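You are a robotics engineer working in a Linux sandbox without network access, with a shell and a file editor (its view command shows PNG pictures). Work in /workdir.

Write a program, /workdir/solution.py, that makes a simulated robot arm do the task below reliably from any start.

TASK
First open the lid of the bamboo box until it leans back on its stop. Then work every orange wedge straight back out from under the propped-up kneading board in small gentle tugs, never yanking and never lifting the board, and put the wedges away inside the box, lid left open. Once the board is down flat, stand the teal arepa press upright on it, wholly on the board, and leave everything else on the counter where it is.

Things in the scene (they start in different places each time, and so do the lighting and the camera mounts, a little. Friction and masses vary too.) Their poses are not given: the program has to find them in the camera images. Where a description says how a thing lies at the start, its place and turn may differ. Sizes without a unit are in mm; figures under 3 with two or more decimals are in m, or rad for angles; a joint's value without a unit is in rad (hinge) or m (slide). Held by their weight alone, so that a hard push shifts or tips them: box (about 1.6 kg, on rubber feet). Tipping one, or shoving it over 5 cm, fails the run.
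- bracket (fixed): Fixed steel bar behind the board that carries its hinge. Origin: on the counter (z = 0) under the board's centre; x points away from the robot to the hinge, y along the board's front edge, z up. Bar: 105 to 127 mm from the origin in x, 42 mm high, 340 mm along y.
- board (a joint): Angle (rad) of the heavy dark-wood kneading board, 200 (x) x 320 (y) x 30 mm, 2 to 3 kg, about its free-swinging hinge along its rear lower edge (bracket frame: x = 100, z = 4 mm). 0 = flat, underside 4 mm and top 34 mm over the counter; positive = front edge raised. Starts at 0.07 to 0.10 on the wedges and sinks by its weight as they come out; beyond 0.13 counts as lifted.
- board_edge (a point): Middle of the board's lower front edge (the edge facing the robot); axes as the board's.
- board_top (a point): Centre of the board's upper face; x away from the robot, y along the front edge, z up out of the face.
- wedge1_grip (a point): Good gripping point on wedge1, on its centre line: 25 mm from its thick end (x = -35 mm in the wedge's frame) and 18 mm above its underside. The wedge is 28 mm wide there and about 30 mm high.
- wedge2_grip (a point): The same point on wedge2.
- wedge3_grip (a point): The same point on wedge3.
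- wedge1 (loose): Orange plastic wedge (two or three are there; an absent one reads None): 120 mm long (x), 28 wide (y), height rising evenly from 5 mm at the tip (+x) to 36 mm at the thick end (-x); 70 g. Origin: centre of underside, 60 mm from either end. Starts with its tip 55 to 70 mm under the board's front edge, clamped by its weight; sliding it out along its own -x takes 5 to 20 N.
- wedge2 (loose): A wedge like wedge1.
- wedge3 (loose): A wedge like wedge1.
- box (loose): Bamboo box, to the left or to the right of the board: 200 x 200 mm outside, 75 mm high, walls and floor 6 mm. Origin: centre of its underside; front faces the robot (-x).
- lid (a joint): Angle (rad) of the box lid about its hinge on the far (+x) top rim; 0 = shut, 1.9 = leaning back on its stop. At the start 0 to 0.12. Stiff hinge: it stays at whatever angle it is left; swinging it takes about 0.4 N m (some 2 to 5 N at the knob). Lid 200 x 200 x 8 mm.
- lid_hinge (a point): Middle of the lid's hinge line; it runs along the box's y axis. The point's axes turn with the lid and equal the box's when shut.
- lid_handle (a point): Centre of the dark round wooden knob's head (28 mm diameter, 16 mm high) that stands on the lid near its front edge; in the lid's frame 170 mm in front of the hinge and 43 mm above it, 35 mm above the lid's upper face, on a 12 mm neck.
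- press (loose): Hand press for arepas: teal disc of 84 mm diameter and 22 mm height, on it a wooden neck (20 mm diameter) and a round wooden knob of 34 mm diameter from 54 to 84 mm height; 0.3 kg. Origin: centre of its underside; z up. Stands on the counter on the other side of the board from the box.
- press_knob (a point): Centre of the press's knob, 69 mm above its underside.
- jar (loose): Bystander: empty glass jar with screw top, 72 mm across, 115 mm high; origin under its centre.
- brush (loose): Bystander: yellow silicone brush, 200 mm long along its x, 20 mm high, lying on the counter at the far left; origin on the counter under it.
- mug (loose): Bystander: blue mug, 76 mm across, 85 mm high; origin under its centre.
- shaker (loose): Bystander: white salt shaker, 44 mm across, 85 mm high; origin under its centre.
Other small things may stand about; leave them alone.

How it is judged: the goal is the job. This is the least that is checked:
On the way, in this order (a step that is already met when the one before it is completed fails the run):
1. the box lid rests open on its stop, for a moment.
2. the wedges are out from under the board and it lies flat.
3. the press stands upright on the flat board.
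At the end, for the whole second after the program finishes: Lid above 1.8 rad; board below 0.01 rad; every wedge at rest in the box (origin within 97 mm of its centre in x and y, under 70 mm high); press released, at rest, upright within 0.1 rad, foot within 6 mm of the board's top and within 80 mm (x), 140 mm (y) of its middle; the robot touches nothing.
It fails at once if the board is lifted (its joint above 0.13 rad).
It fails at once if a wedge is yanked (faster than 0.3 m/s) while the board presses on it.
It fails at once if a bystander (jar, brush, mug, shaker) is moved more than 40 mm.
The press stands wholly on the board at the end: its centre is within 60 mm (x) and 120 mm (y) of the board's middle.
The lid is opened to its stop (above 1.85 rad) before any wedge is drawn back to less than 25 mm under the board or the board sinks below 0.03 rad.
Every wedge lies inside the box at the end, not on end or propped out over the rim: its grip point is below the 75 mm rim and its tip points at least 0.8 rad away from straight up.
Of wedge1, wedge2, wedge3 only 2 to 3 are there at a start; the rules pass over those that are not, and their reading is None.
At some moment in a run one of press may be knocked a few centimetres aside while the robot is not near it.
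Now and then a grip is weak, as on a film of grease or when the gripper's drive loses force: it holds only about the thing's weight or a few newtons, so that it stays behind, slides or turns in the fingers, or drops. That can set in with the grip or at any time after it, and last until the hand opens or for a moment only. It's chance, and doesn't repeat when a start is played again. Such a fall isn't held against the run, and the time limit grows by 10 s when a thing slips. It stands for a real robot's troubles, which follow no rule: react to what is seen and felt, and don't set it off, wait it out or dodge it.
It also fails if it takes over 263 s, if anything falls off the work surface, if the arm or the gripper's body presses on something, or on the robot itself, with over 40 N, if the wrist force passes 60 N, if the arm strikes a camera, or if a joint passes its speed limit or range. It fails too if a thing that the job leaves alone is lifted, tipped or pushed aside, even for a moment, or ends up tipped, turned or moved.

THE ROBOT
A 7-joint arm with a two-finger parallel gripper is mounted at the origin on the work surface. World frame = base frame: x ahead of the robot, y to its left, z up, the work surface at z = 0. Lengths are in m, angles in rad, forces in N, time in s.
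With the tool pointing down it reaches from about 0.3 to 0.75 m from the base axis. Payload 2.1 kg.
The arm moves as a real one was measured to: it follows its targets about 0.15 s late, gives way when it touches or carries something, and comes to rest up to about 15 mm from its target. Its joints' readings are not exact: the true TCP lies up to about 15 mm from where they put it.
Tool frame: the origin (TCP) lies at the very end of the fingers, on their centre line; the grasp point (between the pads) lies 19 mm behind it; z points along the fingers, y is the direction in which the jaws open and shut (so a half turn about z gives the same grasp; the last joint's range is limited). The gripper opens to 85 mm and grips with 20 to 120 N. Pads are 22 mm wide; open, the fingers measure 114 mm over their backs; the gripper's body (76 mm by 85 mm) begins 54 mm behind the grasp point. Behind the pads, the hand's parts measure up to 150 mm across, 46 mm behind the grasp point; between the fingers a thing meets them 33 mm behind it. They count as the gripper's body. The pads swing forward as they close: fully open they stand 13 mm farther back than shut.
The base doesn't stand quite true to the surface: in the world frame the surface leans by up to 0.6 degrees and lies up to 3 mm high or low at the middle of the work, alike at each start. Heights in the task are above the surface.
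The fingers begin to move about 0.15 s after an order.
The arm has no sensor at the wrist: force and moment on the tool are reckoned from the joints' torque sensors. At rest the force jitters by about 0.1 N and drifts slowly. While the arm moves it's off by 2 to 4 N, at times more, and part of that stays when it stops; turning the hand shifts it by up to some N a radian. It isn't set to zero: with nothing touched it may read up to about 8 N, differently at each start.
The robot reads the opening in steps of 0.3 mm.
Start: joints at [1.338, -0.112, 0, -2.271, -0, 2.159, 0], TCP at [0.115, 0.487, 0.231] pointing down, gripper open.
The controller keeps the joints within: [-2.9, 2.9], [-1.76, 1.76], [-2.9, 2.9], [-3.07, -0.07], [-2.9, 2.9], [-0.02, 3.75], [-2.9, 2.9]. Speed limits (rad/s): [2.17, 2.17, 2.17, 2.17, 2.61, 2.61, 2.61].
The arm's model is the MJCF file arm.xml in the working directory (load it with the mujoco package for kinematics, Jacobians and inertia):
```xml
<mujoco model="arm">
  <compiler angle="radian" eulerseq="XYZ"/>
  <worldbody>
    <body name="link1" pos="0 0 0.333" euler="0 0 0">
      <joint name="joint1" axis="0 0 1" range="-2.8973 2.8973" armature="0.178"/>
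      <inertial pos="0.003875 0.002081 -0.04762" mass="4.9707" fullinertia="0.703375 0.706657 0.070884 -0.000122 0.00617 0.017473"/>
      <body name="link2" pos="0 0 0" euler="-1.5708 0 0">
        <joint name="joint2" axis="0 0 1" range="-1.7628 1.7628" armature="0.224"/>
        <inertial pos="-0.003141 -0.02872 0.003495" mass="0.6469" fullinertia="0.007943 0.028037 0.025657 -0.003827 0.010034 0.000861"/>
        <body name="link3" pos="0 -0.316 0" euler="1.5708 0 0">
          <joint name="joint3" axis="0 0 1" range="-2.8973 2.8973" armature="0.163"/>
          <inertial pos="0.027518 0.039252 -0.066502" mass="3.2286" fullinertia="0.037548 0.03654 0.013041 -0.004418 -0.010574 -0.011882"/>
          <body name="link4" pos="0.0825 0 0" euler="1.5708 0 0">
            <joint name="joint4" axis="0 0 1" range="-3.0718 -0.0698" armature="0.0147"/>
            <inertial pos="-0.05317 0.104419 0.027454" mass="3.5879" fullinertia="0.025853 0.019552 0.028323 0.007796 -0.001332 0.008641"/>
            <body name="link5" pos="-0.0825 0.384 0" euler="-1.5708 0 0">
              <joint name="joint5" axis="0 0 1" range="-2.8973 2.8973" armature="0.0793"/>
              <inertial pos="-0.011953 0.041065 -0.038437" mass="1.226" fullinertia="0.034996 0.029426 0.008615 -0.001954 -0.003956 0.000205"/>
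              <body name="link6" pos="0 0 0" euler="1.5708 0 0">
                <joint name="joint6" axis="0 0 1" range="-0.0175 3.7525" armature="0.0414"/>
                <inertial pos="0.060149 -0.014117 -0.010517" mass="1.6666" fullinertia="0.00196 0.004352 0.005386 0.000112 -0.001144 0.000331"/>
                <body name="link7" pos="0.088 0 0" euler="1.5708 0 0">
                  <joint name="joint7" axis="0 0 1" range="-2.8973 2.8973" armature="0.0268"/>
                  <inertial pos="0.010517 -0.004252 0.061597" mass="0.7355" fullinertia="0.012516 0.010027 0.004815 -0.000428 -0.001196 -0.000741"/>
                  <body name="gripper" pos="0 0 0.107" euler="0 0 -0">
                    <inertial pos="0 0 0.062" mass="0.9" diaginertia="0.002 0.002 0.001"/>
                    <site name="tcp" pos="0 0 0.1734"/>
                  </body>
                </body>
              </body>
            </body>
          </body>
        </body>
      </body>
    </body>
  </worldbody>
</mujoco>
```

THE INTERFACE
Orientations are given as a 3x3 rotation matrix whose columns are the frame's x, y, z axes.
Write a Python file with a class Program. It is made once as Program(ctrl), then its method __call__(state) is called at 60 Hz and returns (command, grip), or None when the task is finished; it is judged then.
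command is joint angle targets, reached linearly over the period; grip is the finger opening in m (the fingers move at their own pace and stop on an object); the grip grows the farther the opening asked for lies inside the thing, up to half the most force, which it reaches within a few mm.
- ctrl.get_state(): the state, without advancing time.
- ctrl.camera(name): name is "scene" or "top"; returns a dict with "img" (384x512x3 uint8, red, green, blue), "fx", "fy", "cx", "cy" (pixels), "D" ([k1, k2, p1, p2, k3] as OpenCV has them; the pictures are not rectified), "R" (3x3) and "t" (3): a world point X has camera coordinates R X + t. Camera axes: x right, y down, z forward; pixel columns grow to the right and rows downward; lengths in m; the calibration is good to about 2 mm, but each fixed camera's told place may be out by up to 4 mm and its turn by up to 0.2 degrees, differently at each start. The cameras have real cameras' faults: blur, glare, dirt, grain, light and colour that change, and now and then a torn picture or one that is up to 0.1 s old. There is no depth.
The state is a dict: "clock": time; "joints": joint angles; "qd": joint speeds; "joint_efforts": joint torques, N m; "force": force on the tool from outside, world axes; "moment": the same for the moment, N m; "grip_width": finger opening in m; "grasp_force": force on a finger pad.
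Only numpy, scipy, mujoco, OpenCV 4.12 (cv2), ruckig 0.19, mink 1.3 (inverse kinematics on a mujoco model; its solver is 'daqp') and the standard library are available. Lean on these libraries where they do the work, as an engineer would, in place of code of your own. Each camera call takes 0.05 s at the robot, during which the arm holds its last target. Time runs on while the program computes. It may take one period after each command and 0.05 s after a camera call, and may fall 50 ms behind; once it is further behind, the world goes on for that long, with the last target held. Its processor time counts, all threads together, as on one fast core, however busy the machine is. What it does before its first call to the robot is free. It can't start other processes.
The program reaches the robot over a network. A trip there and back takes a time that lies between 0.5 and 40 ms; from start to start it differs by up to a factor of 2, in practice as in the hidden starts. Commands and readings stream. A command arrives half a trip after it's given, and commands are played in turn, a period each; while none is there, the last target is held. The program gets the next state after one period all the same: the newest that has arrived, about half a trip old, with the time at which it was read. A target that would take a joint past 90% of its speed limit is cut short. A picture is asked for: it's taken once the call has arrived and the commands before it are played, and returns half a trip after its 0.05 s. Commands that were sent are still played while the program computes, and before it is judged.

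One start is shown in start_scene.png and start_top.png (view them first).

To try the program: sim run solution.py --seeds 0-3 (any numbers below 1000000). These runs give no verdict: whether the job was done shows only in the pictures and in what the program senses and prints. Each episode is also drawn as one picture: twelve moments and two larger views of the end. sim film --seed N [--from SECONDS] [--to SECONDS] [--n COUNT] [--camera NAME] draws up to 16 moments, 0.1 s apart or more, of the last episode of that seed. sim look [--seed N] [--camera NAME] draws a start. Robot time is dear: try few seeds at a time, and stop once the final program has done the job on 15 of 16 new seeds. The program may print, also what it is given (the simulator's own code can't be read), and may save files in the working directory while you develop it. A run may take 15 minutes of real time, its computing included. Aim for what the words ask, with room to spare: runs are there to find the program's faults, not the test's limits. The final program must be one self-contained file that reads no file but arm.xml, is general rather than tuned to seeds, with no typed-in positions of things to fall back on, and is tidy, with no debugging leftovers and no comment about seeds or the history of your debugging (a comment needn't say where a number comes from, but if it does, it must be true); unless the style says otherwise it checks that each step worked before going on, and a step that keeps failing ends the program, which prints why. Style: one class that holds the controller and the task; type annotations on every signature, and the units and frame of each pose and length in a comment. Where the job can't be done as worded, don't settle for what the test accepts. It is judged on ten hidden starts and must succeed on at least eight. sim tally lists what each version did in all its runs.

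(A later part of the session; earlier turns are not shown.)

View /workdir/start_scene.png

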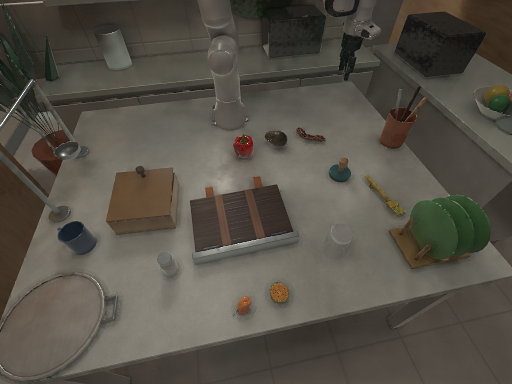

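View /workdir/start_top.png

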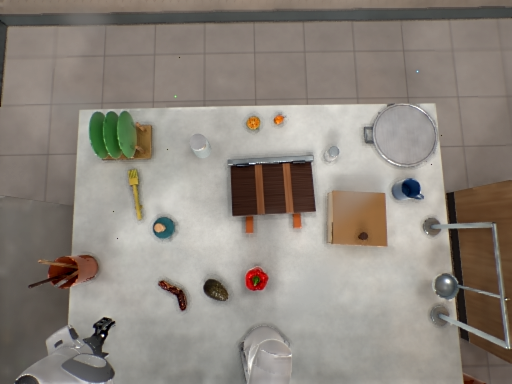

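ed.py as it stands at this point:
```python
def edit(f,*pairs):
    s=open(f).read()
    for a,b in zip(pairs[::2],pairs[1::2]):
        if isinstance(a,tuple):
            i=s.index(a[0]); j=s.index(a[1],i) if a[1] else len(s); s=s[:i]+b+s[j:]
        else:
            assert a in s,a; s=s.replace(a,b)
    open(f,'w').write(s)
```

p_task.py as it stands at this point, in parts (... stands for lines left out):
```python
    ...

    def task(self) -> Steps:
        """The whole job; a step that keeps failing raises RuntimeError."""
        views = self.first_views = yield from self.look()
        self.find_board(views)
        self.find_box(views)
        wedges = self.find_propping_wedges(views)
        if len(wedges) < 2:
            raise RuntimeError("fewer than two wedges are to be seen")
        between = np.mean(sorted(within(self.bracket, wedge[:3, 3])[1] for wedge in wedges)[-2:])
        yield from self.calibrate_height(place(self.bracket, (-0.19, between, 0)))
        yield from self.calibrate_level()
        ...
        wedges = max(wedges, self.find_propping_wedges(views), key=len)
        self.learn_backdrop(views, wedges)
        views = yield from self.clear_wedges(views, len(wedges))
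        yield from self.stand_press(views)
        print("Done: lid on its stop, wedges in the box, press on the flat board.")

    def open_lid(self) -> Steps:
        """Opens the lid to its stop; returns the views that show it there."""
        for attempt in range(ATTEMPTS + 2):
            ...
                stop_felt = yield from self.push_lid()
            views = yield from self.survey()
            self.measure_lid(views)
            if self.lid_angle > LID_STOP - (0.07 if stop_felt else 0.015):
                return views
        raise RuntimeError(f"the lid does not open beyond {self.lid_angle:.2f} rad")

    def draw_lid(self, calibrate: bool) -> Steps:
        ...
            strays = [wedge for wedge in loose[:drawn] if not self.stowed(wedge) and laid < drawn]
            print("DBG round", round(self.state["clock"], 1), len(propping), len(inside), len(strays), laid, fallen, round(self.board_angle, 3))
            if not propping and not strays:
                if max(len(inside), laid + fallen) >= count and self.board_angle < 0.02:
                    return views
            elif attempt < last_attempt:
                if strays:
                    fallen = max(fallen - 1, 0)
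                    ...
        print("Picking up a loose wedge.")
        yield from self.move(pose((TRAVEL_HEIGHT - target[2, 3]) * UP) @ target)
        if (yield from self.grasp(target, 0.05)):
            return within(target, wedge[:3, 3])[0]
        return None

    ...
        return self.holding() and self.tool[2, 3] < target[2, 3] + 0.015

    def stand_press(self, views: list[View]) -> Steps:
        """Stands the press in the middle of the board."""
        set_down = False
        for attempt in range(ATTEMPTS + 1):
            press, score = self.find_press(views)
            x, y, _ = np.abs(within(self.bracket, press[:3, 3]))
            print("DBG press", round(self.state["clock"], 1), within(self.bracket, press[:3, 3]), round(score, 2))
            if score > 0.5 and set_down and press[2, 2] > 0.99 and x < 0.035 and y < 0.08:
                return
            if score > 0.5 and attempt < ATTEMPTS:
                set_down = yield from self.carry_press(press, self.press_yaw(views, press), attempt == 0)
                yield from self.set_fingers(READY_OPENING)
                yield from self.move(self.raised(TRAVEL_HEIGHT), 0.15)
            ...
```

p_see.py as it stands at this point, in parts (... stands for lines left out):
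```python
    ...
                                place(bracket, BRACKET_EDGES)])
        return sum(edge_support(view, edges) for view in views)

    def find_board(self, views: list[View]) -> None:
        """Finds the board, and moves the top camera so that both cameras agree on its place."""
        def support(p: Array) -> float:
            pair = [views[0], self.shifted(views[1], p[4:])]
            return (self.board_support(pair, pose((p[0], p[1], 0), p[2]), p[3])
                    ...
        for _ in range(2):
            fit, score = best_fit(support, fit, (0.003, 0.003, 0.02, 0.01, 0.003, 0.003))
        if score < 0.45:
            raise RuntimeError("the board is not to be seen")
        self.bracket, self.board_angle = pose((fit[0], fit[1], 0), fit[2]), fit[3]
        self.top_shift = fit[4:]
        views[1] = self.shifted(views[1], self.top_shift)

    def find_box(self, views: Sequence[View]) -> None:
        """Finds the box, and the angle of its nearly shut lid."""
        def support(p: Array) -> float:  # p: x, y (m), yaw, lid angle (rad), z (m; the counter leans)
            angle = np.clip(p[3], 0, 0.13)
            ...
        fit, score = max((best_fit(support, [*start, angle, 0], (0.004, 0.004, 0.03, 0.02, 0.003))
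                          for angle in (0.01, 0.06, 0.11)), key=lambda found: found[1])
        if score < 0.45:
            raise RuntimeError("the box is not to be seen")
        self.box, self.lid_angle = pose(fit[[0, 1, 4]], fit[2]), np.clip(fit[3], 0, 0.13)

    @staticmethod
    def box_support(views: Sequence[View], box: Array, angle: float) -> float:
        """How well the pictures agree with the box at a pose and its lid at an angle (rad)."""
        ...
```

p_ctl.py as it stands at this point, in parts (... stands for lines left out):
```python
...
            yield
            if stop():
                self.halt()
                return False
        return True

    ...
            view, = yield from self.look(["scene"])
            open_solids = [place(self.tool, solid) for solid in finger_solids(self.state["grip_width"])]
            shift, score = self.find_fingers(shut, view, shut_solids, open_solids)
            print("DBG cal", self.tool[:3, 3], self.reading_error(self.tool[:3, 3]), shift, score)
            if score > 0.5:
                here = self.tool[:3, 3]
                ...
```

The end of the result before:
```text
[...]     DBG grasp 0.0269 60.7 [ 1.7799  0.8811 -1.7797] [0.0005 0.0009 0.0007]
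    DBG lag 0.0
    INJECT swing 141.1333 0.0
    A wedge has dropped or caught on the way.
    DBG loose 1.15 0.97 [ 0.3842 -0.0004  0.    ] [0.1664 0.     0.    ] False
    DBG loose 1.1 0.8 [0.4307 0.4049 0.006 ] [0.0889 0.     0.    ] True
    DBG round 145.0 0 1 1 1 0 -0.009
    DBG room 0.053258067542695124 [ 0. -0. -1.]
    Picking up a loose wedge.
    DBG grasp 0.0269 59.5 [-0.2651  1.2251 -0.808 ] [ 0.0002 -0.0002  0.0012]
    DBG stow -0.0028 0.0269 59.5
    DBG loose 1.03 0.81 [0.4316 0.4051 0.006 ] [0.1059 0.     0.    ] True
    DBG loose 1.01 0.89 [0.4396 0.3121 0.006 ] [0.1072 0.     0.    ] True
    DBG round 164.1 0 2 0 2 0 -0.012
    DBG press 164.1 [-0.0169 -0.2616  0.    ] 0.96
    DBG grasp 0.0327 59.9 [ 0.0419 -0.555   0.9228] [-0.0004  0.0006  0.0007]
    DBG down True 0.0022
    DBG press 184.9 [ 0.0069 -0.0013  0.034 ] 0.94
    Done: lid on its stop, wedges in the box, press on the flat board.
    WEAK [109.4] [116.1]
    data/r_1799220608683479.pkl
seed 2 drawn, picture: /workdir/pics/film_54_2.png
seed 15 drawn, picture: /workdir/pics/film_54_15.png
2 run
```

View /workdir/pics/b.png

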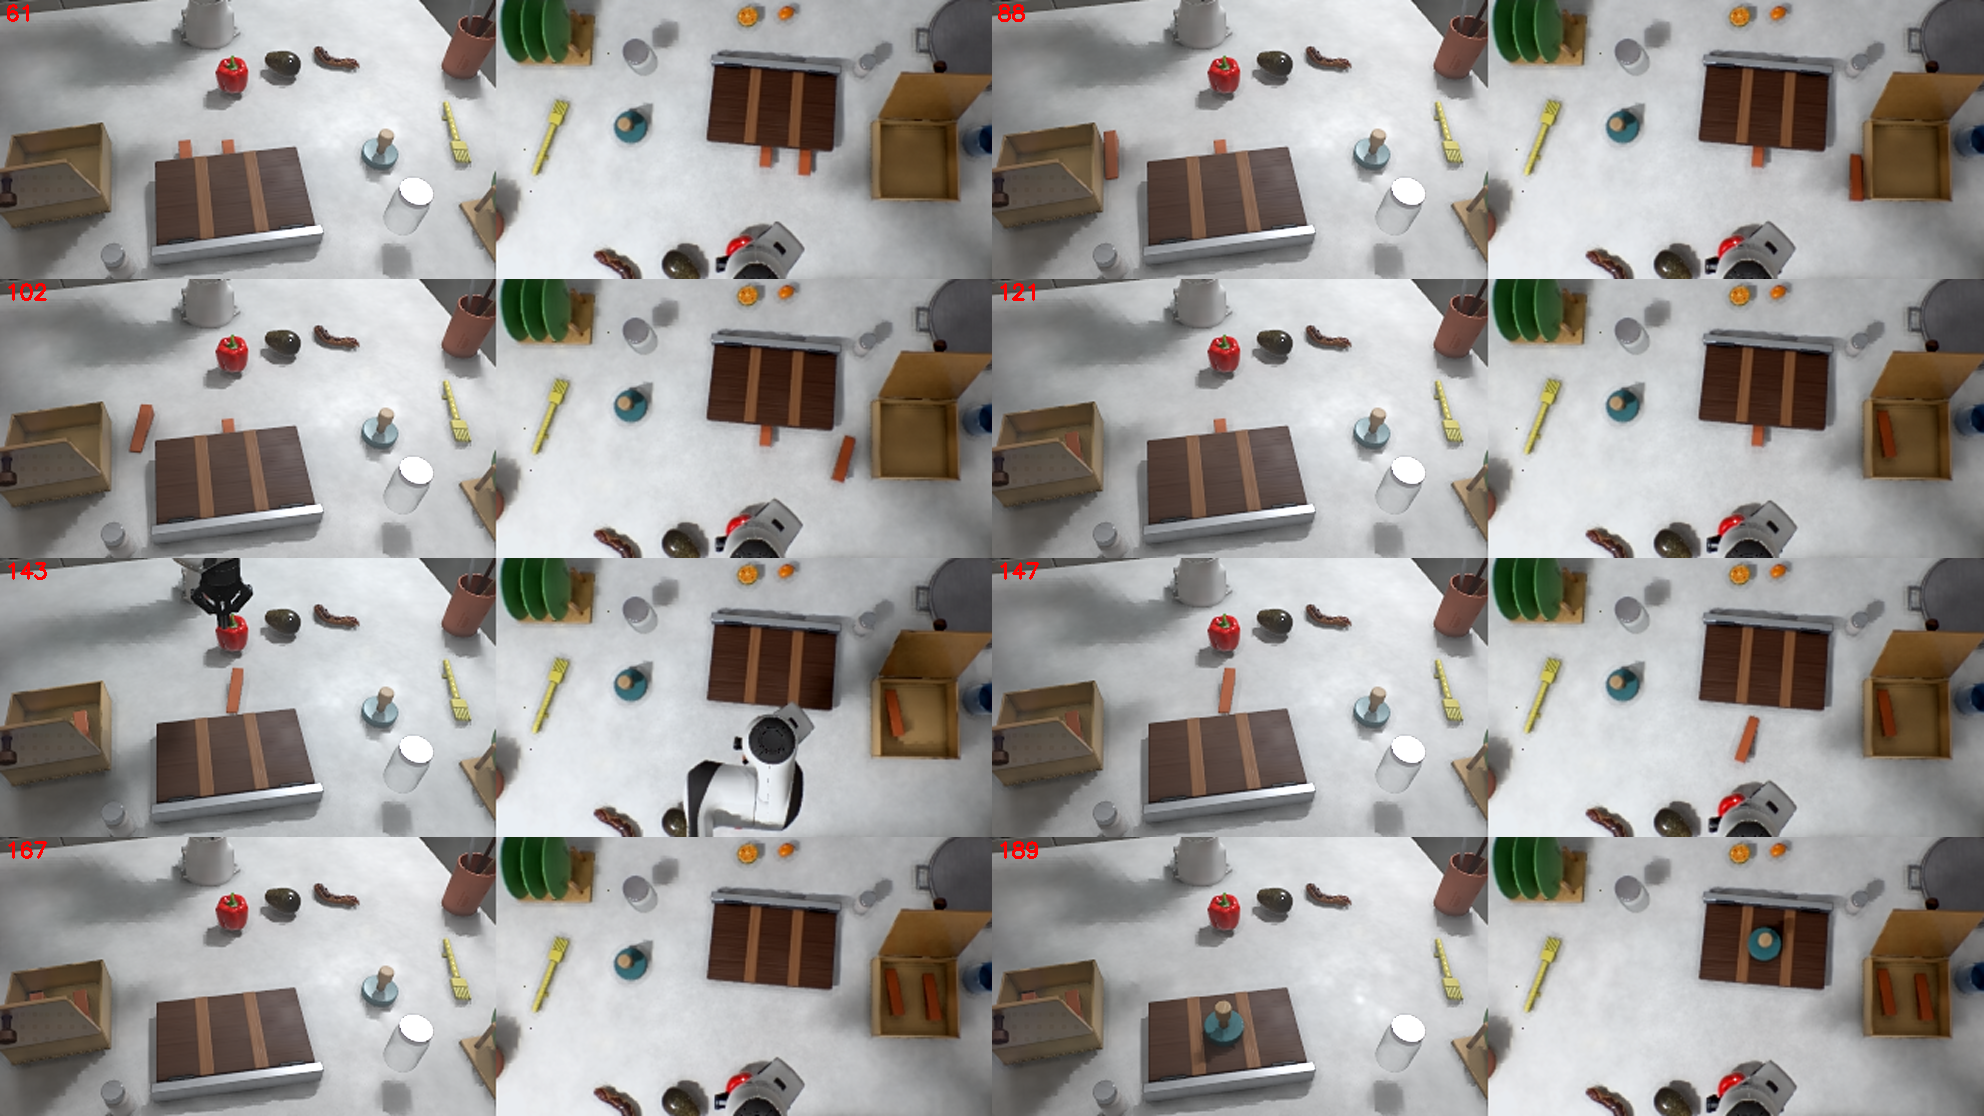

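```bash
cd /workdir; python - <<'E'
from ed import edit
edit('p_task.py',('        views = self.first_views','        between ='),'''        wedges = yield from self.find_things()
''',
('        yield from self.stand_press(views)','    def open_lid'),'''        views = yield from self.stand_press(views)
        self.measure_lid(views)
        if self.lid_angle < LID_STOP - 0.07:
            raise RuntimeError("the lid has left its stop")
        print("Done: lid on its stop, wedges in the box, press on the flat board.")

    def find_things(self) -> Steps:
        """Finds the board and the box before the arm moves; returns the wedges' poses."""
        for _ in range(ATTEMPTS):
            self.top_shift = np.zeros(2)
            views = self.first_views = yield from self.look()
            if self.find_board(views) and self.find_box(views):
                wedges = self.find_propping_wedges(views)
                if len(wedges) >= 2:
                    return wedges
            yield from self.wait(2.0)
        raise RuntimeError("the board, the box and the wedges are not all to be seen")

''',
'''x < 0.035 and y < 0.08:
                return
''','''x < 0.035 and y < 0.08:
                print(f"The press stands {1000 * np.hypot(x, y):.0f} mm from the board's middle.")
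                return views
''','"""Stands the press in the middle of the board."""','"""Stands the press in the middle of the board; returns the views that show it there."""',
'''else 0.015):
''','''else 0.015):
                print(f"The lid is open at {self.lid_angle:.2f} rad.")
''',
'''self.board_angle < 0.02:
''','''self.board_angle < 0.02:
                    print(f"{count} wedges are put away ({len(inside)} seen in the box); the board is flat.")
''',
"        between = np.mean(","        # The counter is touched in front of the board, between the paths of two wedges.\n        between = np.mean(",
'''        return within(target, wedge[:3, 3])[0]''','''        return within(target, wedge[:3, 3])[0]''')
edit('p_see.py',"def find_board(self, views: list[View]) -> None:","def find_board(self, views: list[View]) -> bool:",
'"""Finds the board, and moves the top camera so that both cameras agree on its place."""\n        def support(p: Array) -> float:','"""Finds the board, if it can, and moves the top camera so that both agree on its place."""\n        def support(p: Array) -> float:  # p: x, y (m), yaw, board angle (rad), camera shift (m)',
'raise RuntimeError("the board is not to be seen")','return False','raise RuntimeError("the box is not to be seen")','return False',
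"        views[1] = self.shifted(views[1], self.top_shift)\n","        views[1] = self.shifted(views[1], self.top_shift)\n        return True\n",
"def find_box(self, views: Sequence[View]) -> None:","def find_box(self, views: Sequence[View]) -> bool:","Finds the box, and the angle","Finds the box, if it can, and the angle",
"np.clip(fit[3], 0, 0.13)\n","np.clip(fit[3], 0, 0.13)\n        return True\n")
E
cat > mk.sh <<'E'
cat p_head.py p_ctl.py p_see.py p_task.py | grep -v 'print("DBG' > solution.py
E
sh mk.sh; python - <<'E'
import ast
s=open('solution.py').read(); t=ast.parse(s)
for n in ast.walk(t):
    if isinstance(n,ast.FunctionDef):
        if n.returns is None or any(a.annotation is None and a.arg!='self' for a in n.args.args): print('ann',n.name)
        if s.count(n.name)<2: print('unused',n.name)
for n in t.body:
    if isinstance(n,ast.Assign):
        for x in ast.walk(n.targets[0]):
            if isinstance(x,ast.Name) and s.count(x.id)<2: print('unused',x.id)
print(max(map(len,s.splitlines())),s.count('\n'),'dbg' in s.lower())
E
sed -n '/-- perception/,$p' solution.py | head -c 29000
```

```bash
cd /workdir; sim run solution.py --seeds 1000-1007
```

```text
unused __init__
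unused __call__
115 1159 False
    # ---------------------------------------------------------------- perception

    def make_view(self, name: str, frames: Sequence[dict[str, Any]]) -> View:
        """Merges frames of a still scene, with colour and brightness scaled to the counter's."""
        view = {key: value for key, value in frames[0].items() if key != "img"}
        stack = np.sort([frame["img"] for frame in frames], axis=0)
        view["rgb"] = stack[1:-1].mean(0, dtype=np.float32)
        view["rgb"] /= np.median(birds_eye(view, "rgb", 0)[::3, ::3], axis=(0, 1)) + 1
        red, green, blue = cv2.split(view["rgb"])
        view["red"] = red - green
        view["orange"] = np.maximum(np.minimum(red - 2 * green + blue, 2 * (green - blue)), 0)
        grey = view["rgb"].mean(2, keepdims=True)
        # Colour counts for more than brightness, as shadows have next to none.
        vivid = cv2.GaussianBlur(grey + 3 * (view["rgb"] - grey), (0, 0), 0.7)
        view["du"] = cv2.Sobel(vivid, cv2.CV_32F, 1, 0, scale=1 / 8)
        view["dv"] = cv2.Sobel(vivid, cv2.CV_32F, 0, 1, scale=1 / 8)
        return self.shifted(view, self.top_shift) if name == "top" else view

    @staticmethod
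    def shifted(view: View, shift: Vector) -> View:
        """The view with its camera moved by `shift` (m, world x and y)."""
        return {**view, "t": view["t"] - view["R"][:, :2] @ shift}

    @staticmethod
    def outline_maps(view: View, edges: Array, yaws: Vector) -> Array:
        """For each yaw (rad), a bird's-eye map of how well a near-level outline (m) fits there."""
        flat = cv2.GaussianBlur(birds_eye(view, "rgb", edges[..., 2].mean()), (0, 0), 1.0)
        dx, dy = cv2.Sobel(flat, cv2.CV_32F, 0, 1), cv2.Sobel(flat, cv2.CV_32F, 1, 0)
        strength = np.array([np.sqrt(np.linalg.norm(dx * np.cos(normal) + dy * np.sin(normal), axis=2))
                             for normal in np.arange(8) * np.pi / 8], np.float32)
        reach = int(np.linalg.norm(edges[..., :2], axis=-1).max() / MAP_CELL) + 2
        rows, columns = flat.shape[:2]
        layers = [np.pad(cv2.GaussianBlur(layer, (0, 0), 1.0), reach)
                  for layer in strength - np.roll(strength, 4, 0)]
        scores = np.zeros((len(yaws), rows, columns), np.float32)
        for score, yaw in zip(scores, yaws):
            for start, end in place(pose(yaw=yaw), edges):
                row, column = np.rint((start + end)[:2] / 2 / MAP_CELL).astype(int) + reach
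                normal = round(np.arctan2(end[0] - start[0], start[1] - end[1]) * 8 / np.pi) % 8
                score += layers[normal][row:row + rows, column:column + columns]
        return scores

    def search_outline(self, views: Sequence[View], edges: Array, yaws: Vector, weight: Array) -> Array:
        """x, y (m) and yaw (rad) in the world at which a near-level outline fits best.

        `weight` is a bird's-eye map of how likely each place is.
        """
        scores = weight * sum(self.outline_maps(view, edges, yaws) for view in views)
        turn, row, column = np.unravel_index(np.argmax(scores), scores.shape)
        return np.array([*map_points(0)[row, column, :2], yaws[turn]])

    @staticmethod
    def wood_map(views: Sequence[View], height: float) -> Array:
        """Bird's-eye map of the share of wood colour around each place at a height (m)."""
        maps = [birds_eye(view, "rgb", height) for view in views]
        wood = np.mean([flat[..., 0] > 1.12 * flat[..., 2] for flat in maps], axis=0)
        return cv2.blur(wood, (40, 40))

    @staticmethod
    def board_support(views: Sequence[View], bracket: Array, angle: float) -> float:
        """How well the pictures agree with the board at an angle (rad) on its bracket."""
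        edges = np.concatenate([place(hinged_board(bracket, angle), BOARD_EDGES),
                                place(bracket, BRACKET_EDGES)])
        return sum(edge_support(view, edges) for view in views)

    def find_board(self, views: list[View]) -> bool:
        """Finds the board, if it can, and moves the top camera so that both agree on its place."""
        def support(p: Array) -> float:  # p: x, y (m), yaw, board angle (rad), camera shift (m)
            pair = [views[0], self.shifted(views[1], p[4:])]
            return (self.board_support(pair, pose((p[0], p[1], 0), p[2]), p[3])
                    - 10 * (p[3] - 0.085) ** 2 - 100 * p[4:] @ p[4:])

        edges = np.concatenate([place(hinged_board(pose(), 0.085), BOARD_EDGES), BRACKET_EDGES])
        fit = [*self.search_outline(views, edges, np.arange(-0.4, 0.41, 0.04),
                                    self.wood_map(views, BOARD_TOP)), 0.085, 0, 0]
        for _ in range(2):
            fit, score = best_fit(support, fit, (0.003, 0.003, 0.02, 0.01, 0.003, 0.003))
        if score < 0.45:
            return False
        self.bracket, self.board_angle = pose((fit[0], fit[1], 0), fit[2]), fit[3]
        self.top_shift = fit[4:]
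        views[1] = self.shifted(views[1], self.top_shift)
        return True

    def find_box(self, views: Sequence[View]) -> bool:
        """Finds the box, if it can, and the angle of its nearly shut lid."""
        def support(p: Array) -> float:  # p: x, y (m), yaw, lid angle (rad), z (m; the counter leans)
            angle = np.clip(p[3], 0, 0.13)
            return (self.box_support(views, pose(p[[0, 1, 4]], p[2]), angle)
                    - abs(p[3] - angle) - 300 * p[4] ** 2)

        beside_board = np.abs(within(self.bracket, map_points(0))[..., 1]) > 0.25
        start = self.search_outline(views, place(hinged_lid(pose(), 0.05), LID_EDGES),
                                    np.arange(-0.6, 0.61, 0.05),
                                    self.wood_map(views, BOX_RIM) * beside_board)
        fit, score = max((best_fit(support, [*start, angle, 0], (0.004, 0.004, 0.03, 0.02, 0.003))
                          for angle in (0.01, 0.06, 0.11)), key=lambda found: found[1])
        if score < 0.45:
            return False
        self.box, self.lid_angle = pose(fit[[0, 1, 4]], fit[2]), np.clip(fit[3], 0, 0.13)
        return True

    @staticmethod
    def box_support(views: Sequence[View], box: Array, angle: float) -> float:
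        """How well the pictures agree with the box at a pose and its lid at an angle (rad)."""
        lid, total = hinged_lid(box, angle), 0.0
        for view in views:
            camera = within(lid, eye(view))
            near, far = (LID_EDGES, LID_LOWER_EDGES) if camera[2] > 0 else (LID_LOWER_EDGES, LID_EDGES)
            foot = BOX_FOOT_EDGES[facing(BOX_FOOT_EDGES, within(box, eye(view)))][::2]
            total += edge_support(view, np.concatenate(
                [place(lid, near), place(lid, far[facing(far, camera)]), place(box, foot)]))
            if camera[2] > 0:
                knob = [(place(lid, solid), -1.0) for solid in KNOB_SOLIDS]
                area = window(view, knob[1][0], 4)
                total += 0.05 * correlation(render(view, area, knob), view["rgb"][area][..., 1])
        return total

    def measure_lid(self, views: Sequence[View]) -> None:
        """Measures the lid's angle, and follows the box if it has clearly moved."""
        def moved(p: Array) -> Array:
            return self.box @ pose((p[0], p[1], 0), p[2])

        def support(angle: float) -> float:
            return self.box_support(views, self.box, angle)

        # The bare rim looks much like a shut lid, so edges that were there at the start count less.
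        rough = max(np.arange(max(self.lid_angle - 0.2, 0), 2.0, 0.01),
                    key=lambda a: support(a) - 0.6 * self.box_support(self.first_views, self.box, a))
        angle = max(rough + np.arange(-0.04, 0.041, 0.004), key=support)
        fit, _ = best_fit(lambda p: self.box_support(views, moved(p), p[3]),
                          (0, 0, 0, angle), (0.003, 0.003, 0.015, 0.015))
        if np.linalg.norm(fit[:2]) > 0.009 or abs(fit[2]) > 0.06:
            self.box, angle = moved(fit), fit[3]
        self.lid_angle = angle

    def measure_board(self, views: Sequence[View]) -> None:
        """Measures the board's angle."""
        self.board_angle = max(np.arange(-0.03, 0.13, 0.003),
                               key=lambda angle: self.board_support(views, self.bracket, angle))

    def find_press(self, views: Sequence[View]) -> tuple[Array, float]:
        """Pose of the press, upright or leaning on the board's edge, and how well that fits."""
        def standing(p: Vector) -> Array:
            """p: x, y (m, world) and, if it leans, its pitch and roll (rad)."""
            x, y, _ = np.abs(within(self.bracket, (p[0], p[1], 0)))
            floor = BOARD_TOP if x < 0.1 and y < 0.16 and len(p) == 2 else 0
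            press = pose((p[0], p[1], 0), 0, *p[2:])
            return pose((floor - place(press, PRESS_PARTS[0][0])[:, 2].min()) * UP) @ press

        def fit_from(start: Vector) -> tuple[Array, float]:
            def match(p: Array) -> float:
                parts = [(place(standing(p), solid), shade) for solid, shade in PRESS_PARTS]
                return self.pooled([correlation(render(view, area, [(board, 0.5), *parts]), view["red"][area])
                                    for view, area in zip(views, areas)])

            around = place(standing(start[:2]), turned((0.06, 0), (0.05, 0.09)))
            areas = [window(view, around, 3) for view in views]
            return best_fit(match, start, (0.008, 0.008, 0.2, 0.2)[:len(start)])

        board = place(hinged_board(self.bracket, 0), BOARD_SOLID)
        teal = 0
        for view in views:
            red, green, blue = cv2.split(birds_eye(view, "rgb", 0.03))
            tint = (np.minimum(green, blue) - red - np.abs(green - blue) / 2) / (green + 0.3)
            teal += cv2.GaussianBlur(np.maximum(tint, 0), (0, 0), 0.025 / MAP_CELL)
        found = []
        for _ in range(3):
            row, column = np.unravel_index(np.argmax(teal), teal.shape)
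            cv2.circle(teal, (column, row), round(0.08 / MAP_CELL), 0, -1)
            found.append(fit_from(map_points(0)[row, column, :2]))
        fit, score = max(found, key=lambda candidate: candidate[1])
        if gap(standing(fit)[None, :3, 3], hinged_board(self.bracket, 0), BOARD_SOLID) < 0.06 and score < 0.85:
            leaning = max((fit_from((*fit, *tilt)) for tilt in ((0, 0.4), (0, -0.4), (-0.4, 0))),
                          key=lambda candidate: candidate[1])
            if leaning[1] > score + 0.08:
                fit, score = leaning
        return standing(fit), score

    def find_jar(self, views: Sequence[View], press: Array) -> Array:
        """The likeliest place (m, world) of the jar near the press."""
        points = map_points(0)
        distance = np.linalg.norm((points - press[:3, 3])[..., :2], axis=-1)
        off_board = (np.abs(within(self.bracket, points)[..., :2]) > (0.16, 0.2)).any(-1)
        scores = np.min([self.outline_maps(view, JAR_EDGES, [0.0])[0] for view in views], axis=0)
        scores *= (distance > 0.07) & (distance < 0.35) & off_board
        return points[np.unravel_index(np.argmax(scores), scores.shape)]

    @staticmethod
    def find_fingers(before: View, after: View, solids_before: Sequence[Array],
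                     solids_after: Sequence[Array]) -> tuple[Array, float]:
        """How far (m, world x and y) moving fingers lie from where they are thought, and the fit."""
        area = window(after, np.concatenate([*solids_before, *solids_after]), 8)
        first, second = (view["rgb"][area].max(2) for view in (before, after))
        darkening = (first - second) / (first + second + 0.2)

        def match(shift: Vector) -> float:
            was, now = (render(after, area, [(solid + (*shift, 0), 1.0) for solid in solids])
                        for solids in (solids_before, solids_after))
            return correlation(now - was, darkening)

        start = max(product(np.arange(-0.024, 0.025, 0.008), repeat=2), key=match)
        return best_fit(match, start, (0.004, 0.004))

    @staticmethod
    def pooled(fits: Vector) -> float:
        """One correlation from the cameras', in which the clearer picture counts for more."""
        return float(np.cbrt(np.mean(np.power(fits, 3))))

    def find_propping_wedges(self, views: Sequence[View]) -> list[Array]:
        """Poses of the wedges that stick out from under the board's front edge."""
        def wedge_at(p: Vector) -> Array:  # p: x, y (m) of the thick end and yaw (rad), bracket frame
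            return self.bracket @ pose((p[0], p[1], 0), p[2]) @ pose((0.06, 0, 0))

        def fit_near(y: float, refine: bool) -> tuple[Array, float]:
            """Parameters of a wedge near `y` (m, bracket frame), and its fit in the better picture."""
            def fits(p: Vector) -> list[float]:
                parts = [(place(wedge_at(p), WEDGE), 1.0)]
                return [correlation(render(view, area, parts)[seen], red) if red.std() > 0.012 else 0.0
                        for view, area, seen, red in zip(views, areas, clear, reds)]

            def match(p: Vector) -> float:
                return self.pooled(fits(p)) - 0.2 * p[2] ** 2

            zone = place(self.bracket, cuboid((-0.245, -0.1), (y - 0.035, y + 0.035), (0, 0.03)))
            areas = [window(view, zone, 0) for view in views]
            clear = [render(view, area, [(board, 1.0)]) < 0.1 for view, area in zip(views, areas)]
            reds = [view["red"][area][seen] for view, area, seen in zip(views, areas, clear)]
            fit = np.array([-0.16, y, 0])
            if refine:
                fit = max(product(np.arange(-0.23, -0.14, 0.01), [y], (-0.15, 0, 0.15)), key=match)
                for steps in ((0.006, 0.004, 0.06), (0.003, 0.003, -0.06)):
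                    fit, _ = best_fit(match, fit, steps)
            return fit, max(fits(fit))

        board = place(hinged_board(self.bracket, self.board_angle), BOARD_SOLID)
        places = np.arange(-0.15, 0.151, 0.006)  # m, bracket frame: y along the edge
        scores = np.array([fit_near(y, refine=False)[1] for y in places])
        wedges = []
        while scores.max() > 0.5 and len(wedges) < 3:
            y = places[np.argmax(scores)]
            scores[np.abs(places - y) < 0.04] = 0
            fit, score = fit_near(y, refine=True)
            if score > 0.88 and -0.225 < fit[0] < -0.13 and abs(fit[1] - y) < 0.015:
                wedges.append(wedge_at(fit))
        return wedges

    def learn_backdrop(self, views: Sequence[View], wedges: Sequence[Array]) -> None:
        """Notes the wedges' colour and the scene's own, from views with all wedges under the board."""
        board = place(hinged_board(self.bracket, self.board_angle), BOARD_SOLID)
        parts = [(place(wedge, WEDGE), 1.0) for wedge in wedges] + [(board, 0.0)]
        for view in views:
            rows, columns = view["orange"].shape
            cover = render(view, (slice(0, rows), slice(0, columns)), parts)
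            self.wedge_orange.append(max(float(view["orange"][cover > 0.7].mean()), 0.06))
            self.backdrop.append(cv2.GaussianBlur(view["orange"] * (cover < 0.01), (0, 0), 0.7))

    def wedge_evidence(self, views: Sequence[View]) -> list[View]:
        """The views with a layer that is about 1 where a wedge shows and 0 where none does."""
        marked = []
        for view, backdrop, level in zip(views, self.backdrop, self.wedge_orange):
            gained = (view["orange"] - backdrop) / np.maximum(level - backdrop, 0.6 * level)
            marked.append({**view, "wedge": np.clip(1.15 * gained - 0.15, 0, 1.5)})
        return marked

    def ground(self, point: Array) -> float:
        """Height (m) of the counter, the board or the box's floor under a world point."""
        if np.abs(within(self.box, point)[:2]).max() < 0.1:
            return BOX_FLOOR
        x, y, _ = within(self.bracket, point)
        if abs(x) < 0.1 and abs(y) < 0.16:
            return BOARD_TOP + (0.1 - x) * max(self.board_angle, 0)
        return 0.0

    def find_loose_wedges(self, views: Sequence[View], known: Sequence[Array], count: int) -> list[Array]:
        """Poses of the wedges besides the known ones, the clearest first; `count` are expected."""
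        def rub_out(corners: Array) -> None:
            for view in views:
                area = window(view, corners, 4)
                view["wedge"][area] *= render(view, area, [(corners, 1.0)]) < 0.02

        views, found = self.wedge_evidence(views), []
        rub_out(place(hinged_lid(self.box, self.lid_angle), LID_SOLID))
        for wedge in known:
            rub_out(place(wedge, WEDGE))
        for _ in range(count + 1):
            spot, yaw, strength = self.search_wedge(views)
            if strength < 0.15:
                break
            wedge, score = self.fit_loose_wedge(views, spot, yaw)
            rub_out(place(wedge, WEDGE))
            if score > (0.55 if self.stowed(wedge) else 0.7):
                found.append((score * min(strength, 0.6), wedge))
        return [wedge for _, wedge in sorted(found, key=lambda item: -item[0])]

    @staticmethod
    def search_wedge(views: Sequence[View]) -> tuple[Array, float, float]:
        """Place (m, world), direction (rad) and strength of the clearest bar of wedge colour."""
        scene, top = (birds_eye(view, "wedge", 0.03) for view in views)
        x, y = np.mgrid[-15:16, -15:16] * MAP_CELL
        yaws, responses = np.arange(0, np.pi, 0.13), []
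        for yaw in yaws:
            along, across = np.abs([x * np.cos(yaw) + y * np.sin(yaw), y * np.cos(yaw) - x * np.sin(yaw)])
            core = (along < 0.05) & (across < 0.012)
            flanks = (along < 0.05) & (np.abs(across - 0.023) < 0.004)
            bar = core / core.sum() - 0.7 * flanks / flanks.sum()
            responses.append(np.maximum(cv2.filter2D(top, -1, bar), 0.4 * cv2.filter2D(scene, -1, bar)))
        turn, row, column = np.unravel_index(np.argmax(responses), np.shape(responses))
        return map_points(0)[row, column], yaws[turn], responses[turn][row, column]

    def fit_loose_wedge(self, views: Sequence[View], spot: Array, yaw: float) -> tuple[Array, float]:
        """Pose and fit of a wedge that lies about `spot` (m, world), along `yaw` (rad) either way."""
        def lying(p: Vector, roll: float) -> Array:
            """p: x, y (m) of its middle and yaw (rad); if it is propped up, rise (m) and pitch (rad)."""
            rise, pitch = p[3:] if len(p) > 3 else (0, 0)
            wedge = pose((p[0], p[1], 0), p[2], pitch, roll) @ pose(-WEDGE_MIDDLE)
            return pose((floor + abs(rise) - place(wedge, WEDGE)[:, 2].min()) * UP) @ wedge

        def fit_from(start: Vector, roll: float) -> tuple[float, Array, float]:
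            def match(p: Array) -> float:
                parts = [(place(lying(p, roll), WEDGE), 1.0)]
                return self.pooled([correlation(render(view, area, parts)[seen], view["wedge"][area][seen])
                                    for view, area, seen in zip(views, areas, clear)])

            fit, score = best_fit(match, start, (0.006, 0.006, 0.15, 0.01, 0.2)[:len(start)])
            return score, fit, roll

        floor = self.ground(spot)
        zone = place(pose(spot, yaw), cuboid((-0.085, 0.085), (-0.024, 0.024), (floor, floor + 0.05)))
        areas = [window(view, zone, 0) for view in views]
        clear = [render(view, area, [(zone, 1.0), *self.screens(view, spot + (floor + 0.015) * UP)]) > 0.5
                 for view, area in zip(views, areas)]
        best = max((fit_from((*spot[:2], yaw + flip), roll) for flip in (0, np.pi)
                    for roll in (0, np.pi / 2, -np.pi / 2)), key=lambda fit: fit[0] + 0.01 * (fit[2] == 0))
        propped = max((fit_from((*best[1][:2], best[1][2] + flip, 0, pitch), best[2])
                       for flip in (0, np.pi) for pitch in (-0.5, 0.5)), key=lambda fit: fit[0])
        score, fit, roll = propped if propped[0] > max(best[0] + 0.05, 0.75) else best
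        return lying(fit, roll), score

    def screens(self, view: View, point: Array) -> list[Part]:
        """The lid, walls of the box and board, where they stand between a camera and a world point."""
        lid, board = hinged_lid(self.box, self.lid_angle), hinged_board(self.bracket, self.board_angle)
        ends = np.array([eye(view), point])
        parts = []
        if within(lid, ends)[:, 2].prod() < 0:
            parts.append((place(lid, LID_SOLID), 0.0))
        for quarter in range(4):
            side = self.box @ pose(yaw=quarter * np.pi / 2)
            if (within(side, ends)[:, 0] - 0.097).prod() < 0:
                parts.append((place(side, BOX_WALL), 0.0))
        if point[2] < BOARD_TOP and (within(board, ends)[:, 0] + 0.1).prod() < 0:
            parts.append((place(board, BOARD_SOLID), 0.0))
        return parts

    def stowed(self, wedge: Array) -> bool:
        """Whether a wedge at this pose lies down inside the box."""
        corners = within(self.box, place(wedge, WEDGE))
        return bool(np.abs(corners.mean(0)[:2]).max() < 0.09 and corners[:, 2].max() < BOX_RIM + 0.01)

    def held_wedge_lag(self, view: View, wedge: Array) -> float:
        """How far (m, along itself) a wedge in the fingers is seen to be short of this pose."""
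        area = window(view, place(wedge, WEDGE), 4)
        board = place(hinged_board(self.bracket, self.board_angle), BOARD_SOLID)
        fingers = [place(self.tool, solid) for solid in finger_solids(self.state["grip_width"])]
        seen = render(view, area, [(solid, 1.0) for solid in (board, *fingers)]) < 0.4
        hue = view["red"][area] / (view["rgb"][area][..., 0] + 0.05)
        hue = np.clip(hue, 0, 0.5 * np.percentile(hue, 90))  # the wedge is dull in the hand's shade

        def match(shift: Vector) -> float:
            drawn = render(view, area, [(place(wedge, WEDGE + (*shift, 0)), 1.0)])
            return correlation(drawn[seen], hue[seen])

        return max(product(np.arange(-0.004, 0.04, 0.002), np.arange(-0.004, 0.005, 0.002)), key=match)[0]

    # ---------------------------------------------------------------- task

    def task(self) -> Steps:
        """The whole job; a step that keeps failing raises RuntimeError."""
        wedges = yield from self.find_things()
        # The counter is touched in front of the board, between the paths of two wedges.
        between = np.mean(sorted(within(self.bracket, wedge[:3, 3])[1] for wedge in wedges)[-2:])
        yield from self.calibrate_height(place(self.bracket, (-0.19, between, 0)))
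        yield from self.calibrate_level()
        yield from self.move(self.raised(TRAVEL_HEIGHT))
        views = yield from self.open_lid()
        wedges = max(wedges, self.find_propping_wedges(views), key=len)
        self.learn_backdrop(views, wedges)
        views = yield from self.clear_wedges(views, len(wedges))
        views = yield from self.stand_press(views)
        self.measure_lid(views)
        if self.lid_angle < LID_STOP - 0.07:
            raise RuntimeError("the lid has left its stop")
        print("Done: lid on its stop, wedges in the box, press on the flat board.")

    def find_things(self) -> Steps:
        """Finds the board and the box before the arm moves; returns the wedges' poses."""
        for _ in range(ATTEMPTS):
            self.top_shift = np.zeros(2)
            views = self.first_views = yield from self.look()
            if self.find_board(views) and self.find_box(views):
                wedges = self.find_propping_wedges(views)
                if len(wedges) >= 2:
                    return wedges
            yield from self.wait(2.0)
        raise RuntimeError("the board, the box and the wedges are not all to be seen")

    def open_lid(self) -> Steps:
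        """Opens the lid to its stop; returns the views that show it there."""
        for attempt in range(ATTEMPTS + 2):
            stop_felt = False
            if self.lid_angle < LID_HANDOVER - 0.25:
                yield from self.draw_lid(calibrate=attempt == 0)
            else:
                stop_felt = yield from self.push_lid()
            views = yield from self.survey()
            self.measure_lid(views)
            if self.lid_angle > LID_STOP - (0.07 if stop_felt else 0.015):
                print(f"The lid is open at {self.lid_angle:.2f} rad.")
                return views
        raise RuntimeError(f"the lid does not open beyond {self.lid_angle:.2f} rad")

    def draw_lid(self, calibrate: bool) -> Steps:
        """Draws the lid up by its knob, held lightly so that it can turn between the pads."""
        def at_knob(share: float) -> Array:
            knob = place(hinged_lid(self.box, self.lid_angle + share * swing), LID_KNOB)
            return hand(knob, heading(self.box), 0.15) @ pose(PAD_DEPTH * UP)

        swing = LID_HANDOVER - self.lid_angle
        above = pose(0.06 * UP) @ at_knob(0)
        self.opening = 0.0 if calibrate else READY_OPENING
        yield from self.move(above)
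        if calibrate:
            yield from self.calibrate_level()
            yield from self.move(above)
        yield from self.settle()
        if (yield from self.feel(at_knob(0), 0.06, 8)):
            yield from self.settle()
            self.give = 0.0015
            yield from self.set_fingers(0.033)
            while self.state["grasp_force"] < 8 and self.opening > 0.024:
                self.opening -= 0.004 * PERIOD
                yield
            yield from self.wait(0.3)
            yield from self.follow(at_knob, 0.175 * swing, 0.06, lambda: self.loaded(13))
            yield from self.wait(0.2)
            yield from self.set_fingers(READY_OPENING)
            self.give = 0.0
        lid_top = place(hinged_lid(self.box, LID_HANDOVER), LID_SOLID)[:, 2].max()
        yield from self.move(self.raised(lid_top + 0.04), 0.15)

    def push_lid(self) -> Steps:
        """Pushes the raised lid back from inside; returns whether its stop was felt."""
        def behind_lid(angle: float) -> Array:
            contact = place(hinged_lid(self.box, angle), (-radius, 0, 0))
            return hand(contact, heading(self.box), 0.4) @ pose((-0.011, 0, 0))

        def sweep(first: float, last: float, speed: float, pad_limit: float) -> Steps:
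            return (yield from self.follow(
                lambda share: behind_lid(first + share * (last - first)), radius * (last - first), speed,
                lambda: self.loaded(9) or self.state["grasp_force"] > pad_limit))

        radius = 0.172  # m, from the hinge to where the fingertips push
        near_stop = LID_STOP - 0.09
        start = min(self.lid_angle, near_stop) - 0.17
        self.opening = 0.02
        yield from self.move(pose(-0.04 * self.box[:3, 0]) @ behind_lid(start))
        yield from self.move(behind_lid(start))
        yield from self.settle()
        self.give = 0.001
        yield from sweep(start, near_stop, 0.05, np.inf)
        # The pads feel the step from the hinge's friction to the stop far better than the joints do.
        pad_limit = max(self.state["grasp_force"], 1.0) + 0.7
        stop_felt = not (yield from sweep(near_stop, LID_STOP + 0.08, 0.015, pad_limit))
        yield from self.wait(0.2)
        self.give = 0.0
        yield from self.move(pose(-0.08 * self.box[:3, 0]) @ self.goal)
        return stop_felt

    def clear_wedges(self, views: list[View], count: int) -> Steps:
        """Brings all `count` wedges into the box; returns the views that show them there."""
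        laid = fallen = 0  # wedges set down on the box's floor, and wedges that left the hand above it
        last_attempt = count + ATTEMPTS + 1
        for attempt in range(last_attempt + 1):
            self.measure_board(views)
            propping = self.find_propping_wedges(views)
            count = min(max(count, laid + len(propping)), 3)  # one may have been hidden by glare
            drawn = count - len(propping)
            loose = self.find_loose_wedges(views, propping, drawn) if drawn > 0 else []
            inside = [wedge for wedge in loose if self.stowed(wedge)]
            # Glare can mimic a wedge, so a stray is believed only while one is unaccounted for.
            strays = [wedge for wedge in loose[:drawn] if not self.stowed(wedge) and laid < drawn]
            if not propping and not strays:
                if max(len(inside), laid + fallen) >= count and self.board_angle < 0.02:
                    print(f"{count} wedges are put away ({len(inside)} seen in the box); the board is flat.")
                    return views
            elif attempt < last_attempt:
                if strays:
                    fallen = max(fallen - 1, 0)
                    ahead = yield from self.pick_stray(strays[0], attempt)
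                else:
                    ahead = yield from self.tug_out(propping[0])
                if ahead is not None:
                    if (yield from self.stow(self.free_slot(inside, laid), ahead)):
                        laid += 1
```

```text
seed 1000: ran (143.12 s, 4.43 s of it while the program computed)
  peaks (forces smoothed over 0.04 s; joint_speed as a share of its limit): {'wrist_N': 10.27, 'joint_speed': 0.53}
  printed:
    The lid is open at 1.91 rad.
    3 wedges are put away (3 seen in the box); the board is flat.
    The press stands 3 mm from the board's middle.
    Done: lid on its stop, wedges in the box, press on the flat board.
seed 1001: ran (116.64 s, 3.17 s of it while the program computed)
  peaks (forces smoothed over 0.04 s; joint_speed as a share of its limit): {'wrist_N': 12.73, 'joint_speed': 0.57}
  printed:
    The lid is open at 1.88 rad.
    2 wedges are put away (1 seen in the box); the board is flat.
    The press stands 7 mm from the board's middle.
    Done: lid on its stop, wedges in the box, press on the flat board.
seed 1002: ran (144.3 s, 4.29 s of it while the program computed)
  peaks (forces smoothed over 0.04 s; joint_speed as a share of its limit): {'wrist_N': 10.73, 'joint_speed': 0.54}
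  printed:
    The lid is open at 1.89 rad.
    3 wedges are put away (3 seen in the box); the board is flat.
    The press stands 3 mm from the board's middle.
    Done: lid on its stop, wedges in the box, press on the flat board.
seed 1003: ran (115.89 s, 2.98 s of it while the program computed)
  peaks (forces smoothed over 0.04 s; joint_speed as a share of its limit): {'wrist_N': 10.77, 'joint_speed': 0.55}
  printed:
    The lid is open at 1.89 rad.
    2 wedges are put away (2 seen in the box); the board is flat.
    The press stands 3 mm from the board's middle.
    Done: lid on its stop, wedges in the box, press on the flat board.
seed 1004: ran (134.3 s, 3.67 s of it while the program computed)
  peaks (forces smoothed over 0.04 s; joint_speed as a share of its limit): {'wrist_N': 11.94, 'joint_speed': 0.53}
  printed:
    The lid is open at 1.90 rad.
    A wedge stayed behind.
    2 wedges are put away (2 seen in the box); the board is flat.
    The press stands 2 mm from the board's middle.
    Done: lid on its stop, wedges in the box, press on the flat board.
seed 1005: ran (140.23 s, 4.23 s of it while the program computed)
  peaks (forces smoothed over 0.04 s; joint_speed as a share of its limit): {'wrist_N': 12.66, 'joint_speed': 0.54}
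  printed:
    The lid is open at 1.90 rad.
    3 wedges are put away (3 seen in the box); the board is flat.
    The press stands 6 mm from the board's middle.
    Done: lid on its stop, wedges in the box, press on the flat board.
seed 1006: ran (116.77 s, 3.12 s of it while the program computed)
  peaks (forces smoothed over 0.04 s; joint_speed as a share of its limit): {'wrist_N': 10.33, 'joint_speed': 0.57}
  printed:
    The lid is open at 1.90 rad.
    2 wedges are put away (2 seen in the box); the board is flat.
    The press stands 3 mm from the board's middle.
    Done: lid on its stop, wedges in the box, press on the flat board.
seed 1007: ran (123.12 s, 8.85 s of it while the program computed)
  peaks (forces smoothed over 0.04 s; joint_speed as a share of its limit): {'wrist_N': 12.28, 'joint_speed': 0.55}
  printed:
    The lid is open at 1.90 rad.
    A wedge slid in the fingers.
    Giving up: 2 of 3 wedges are seen in the box, 0 under the board and 0 astray; the board is at -0.02 rad.
seed 1000 drawn, picture: /workdir/pics/film_62_1000.png
seed 1001 drawn, picture: /workdir/pics/film_62_1001.png
seed 1002 drawn, picture: /workdir/pics/film_62_1002.png
seed 1003 drawn, picture: /workdir/pics/film_62_1003.png
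seed 1004 drawn, picture: /workdir/pics/film_62_1004.png
seed 1005 drawn, picture: /workdir/pics/film_62_1005.png
seed 1006 drawn, picture: /workdir/pics/film_62_1006.png
seed 1007 drawn, picture: /workdir/pics/film_62_1007.png
8 run
```

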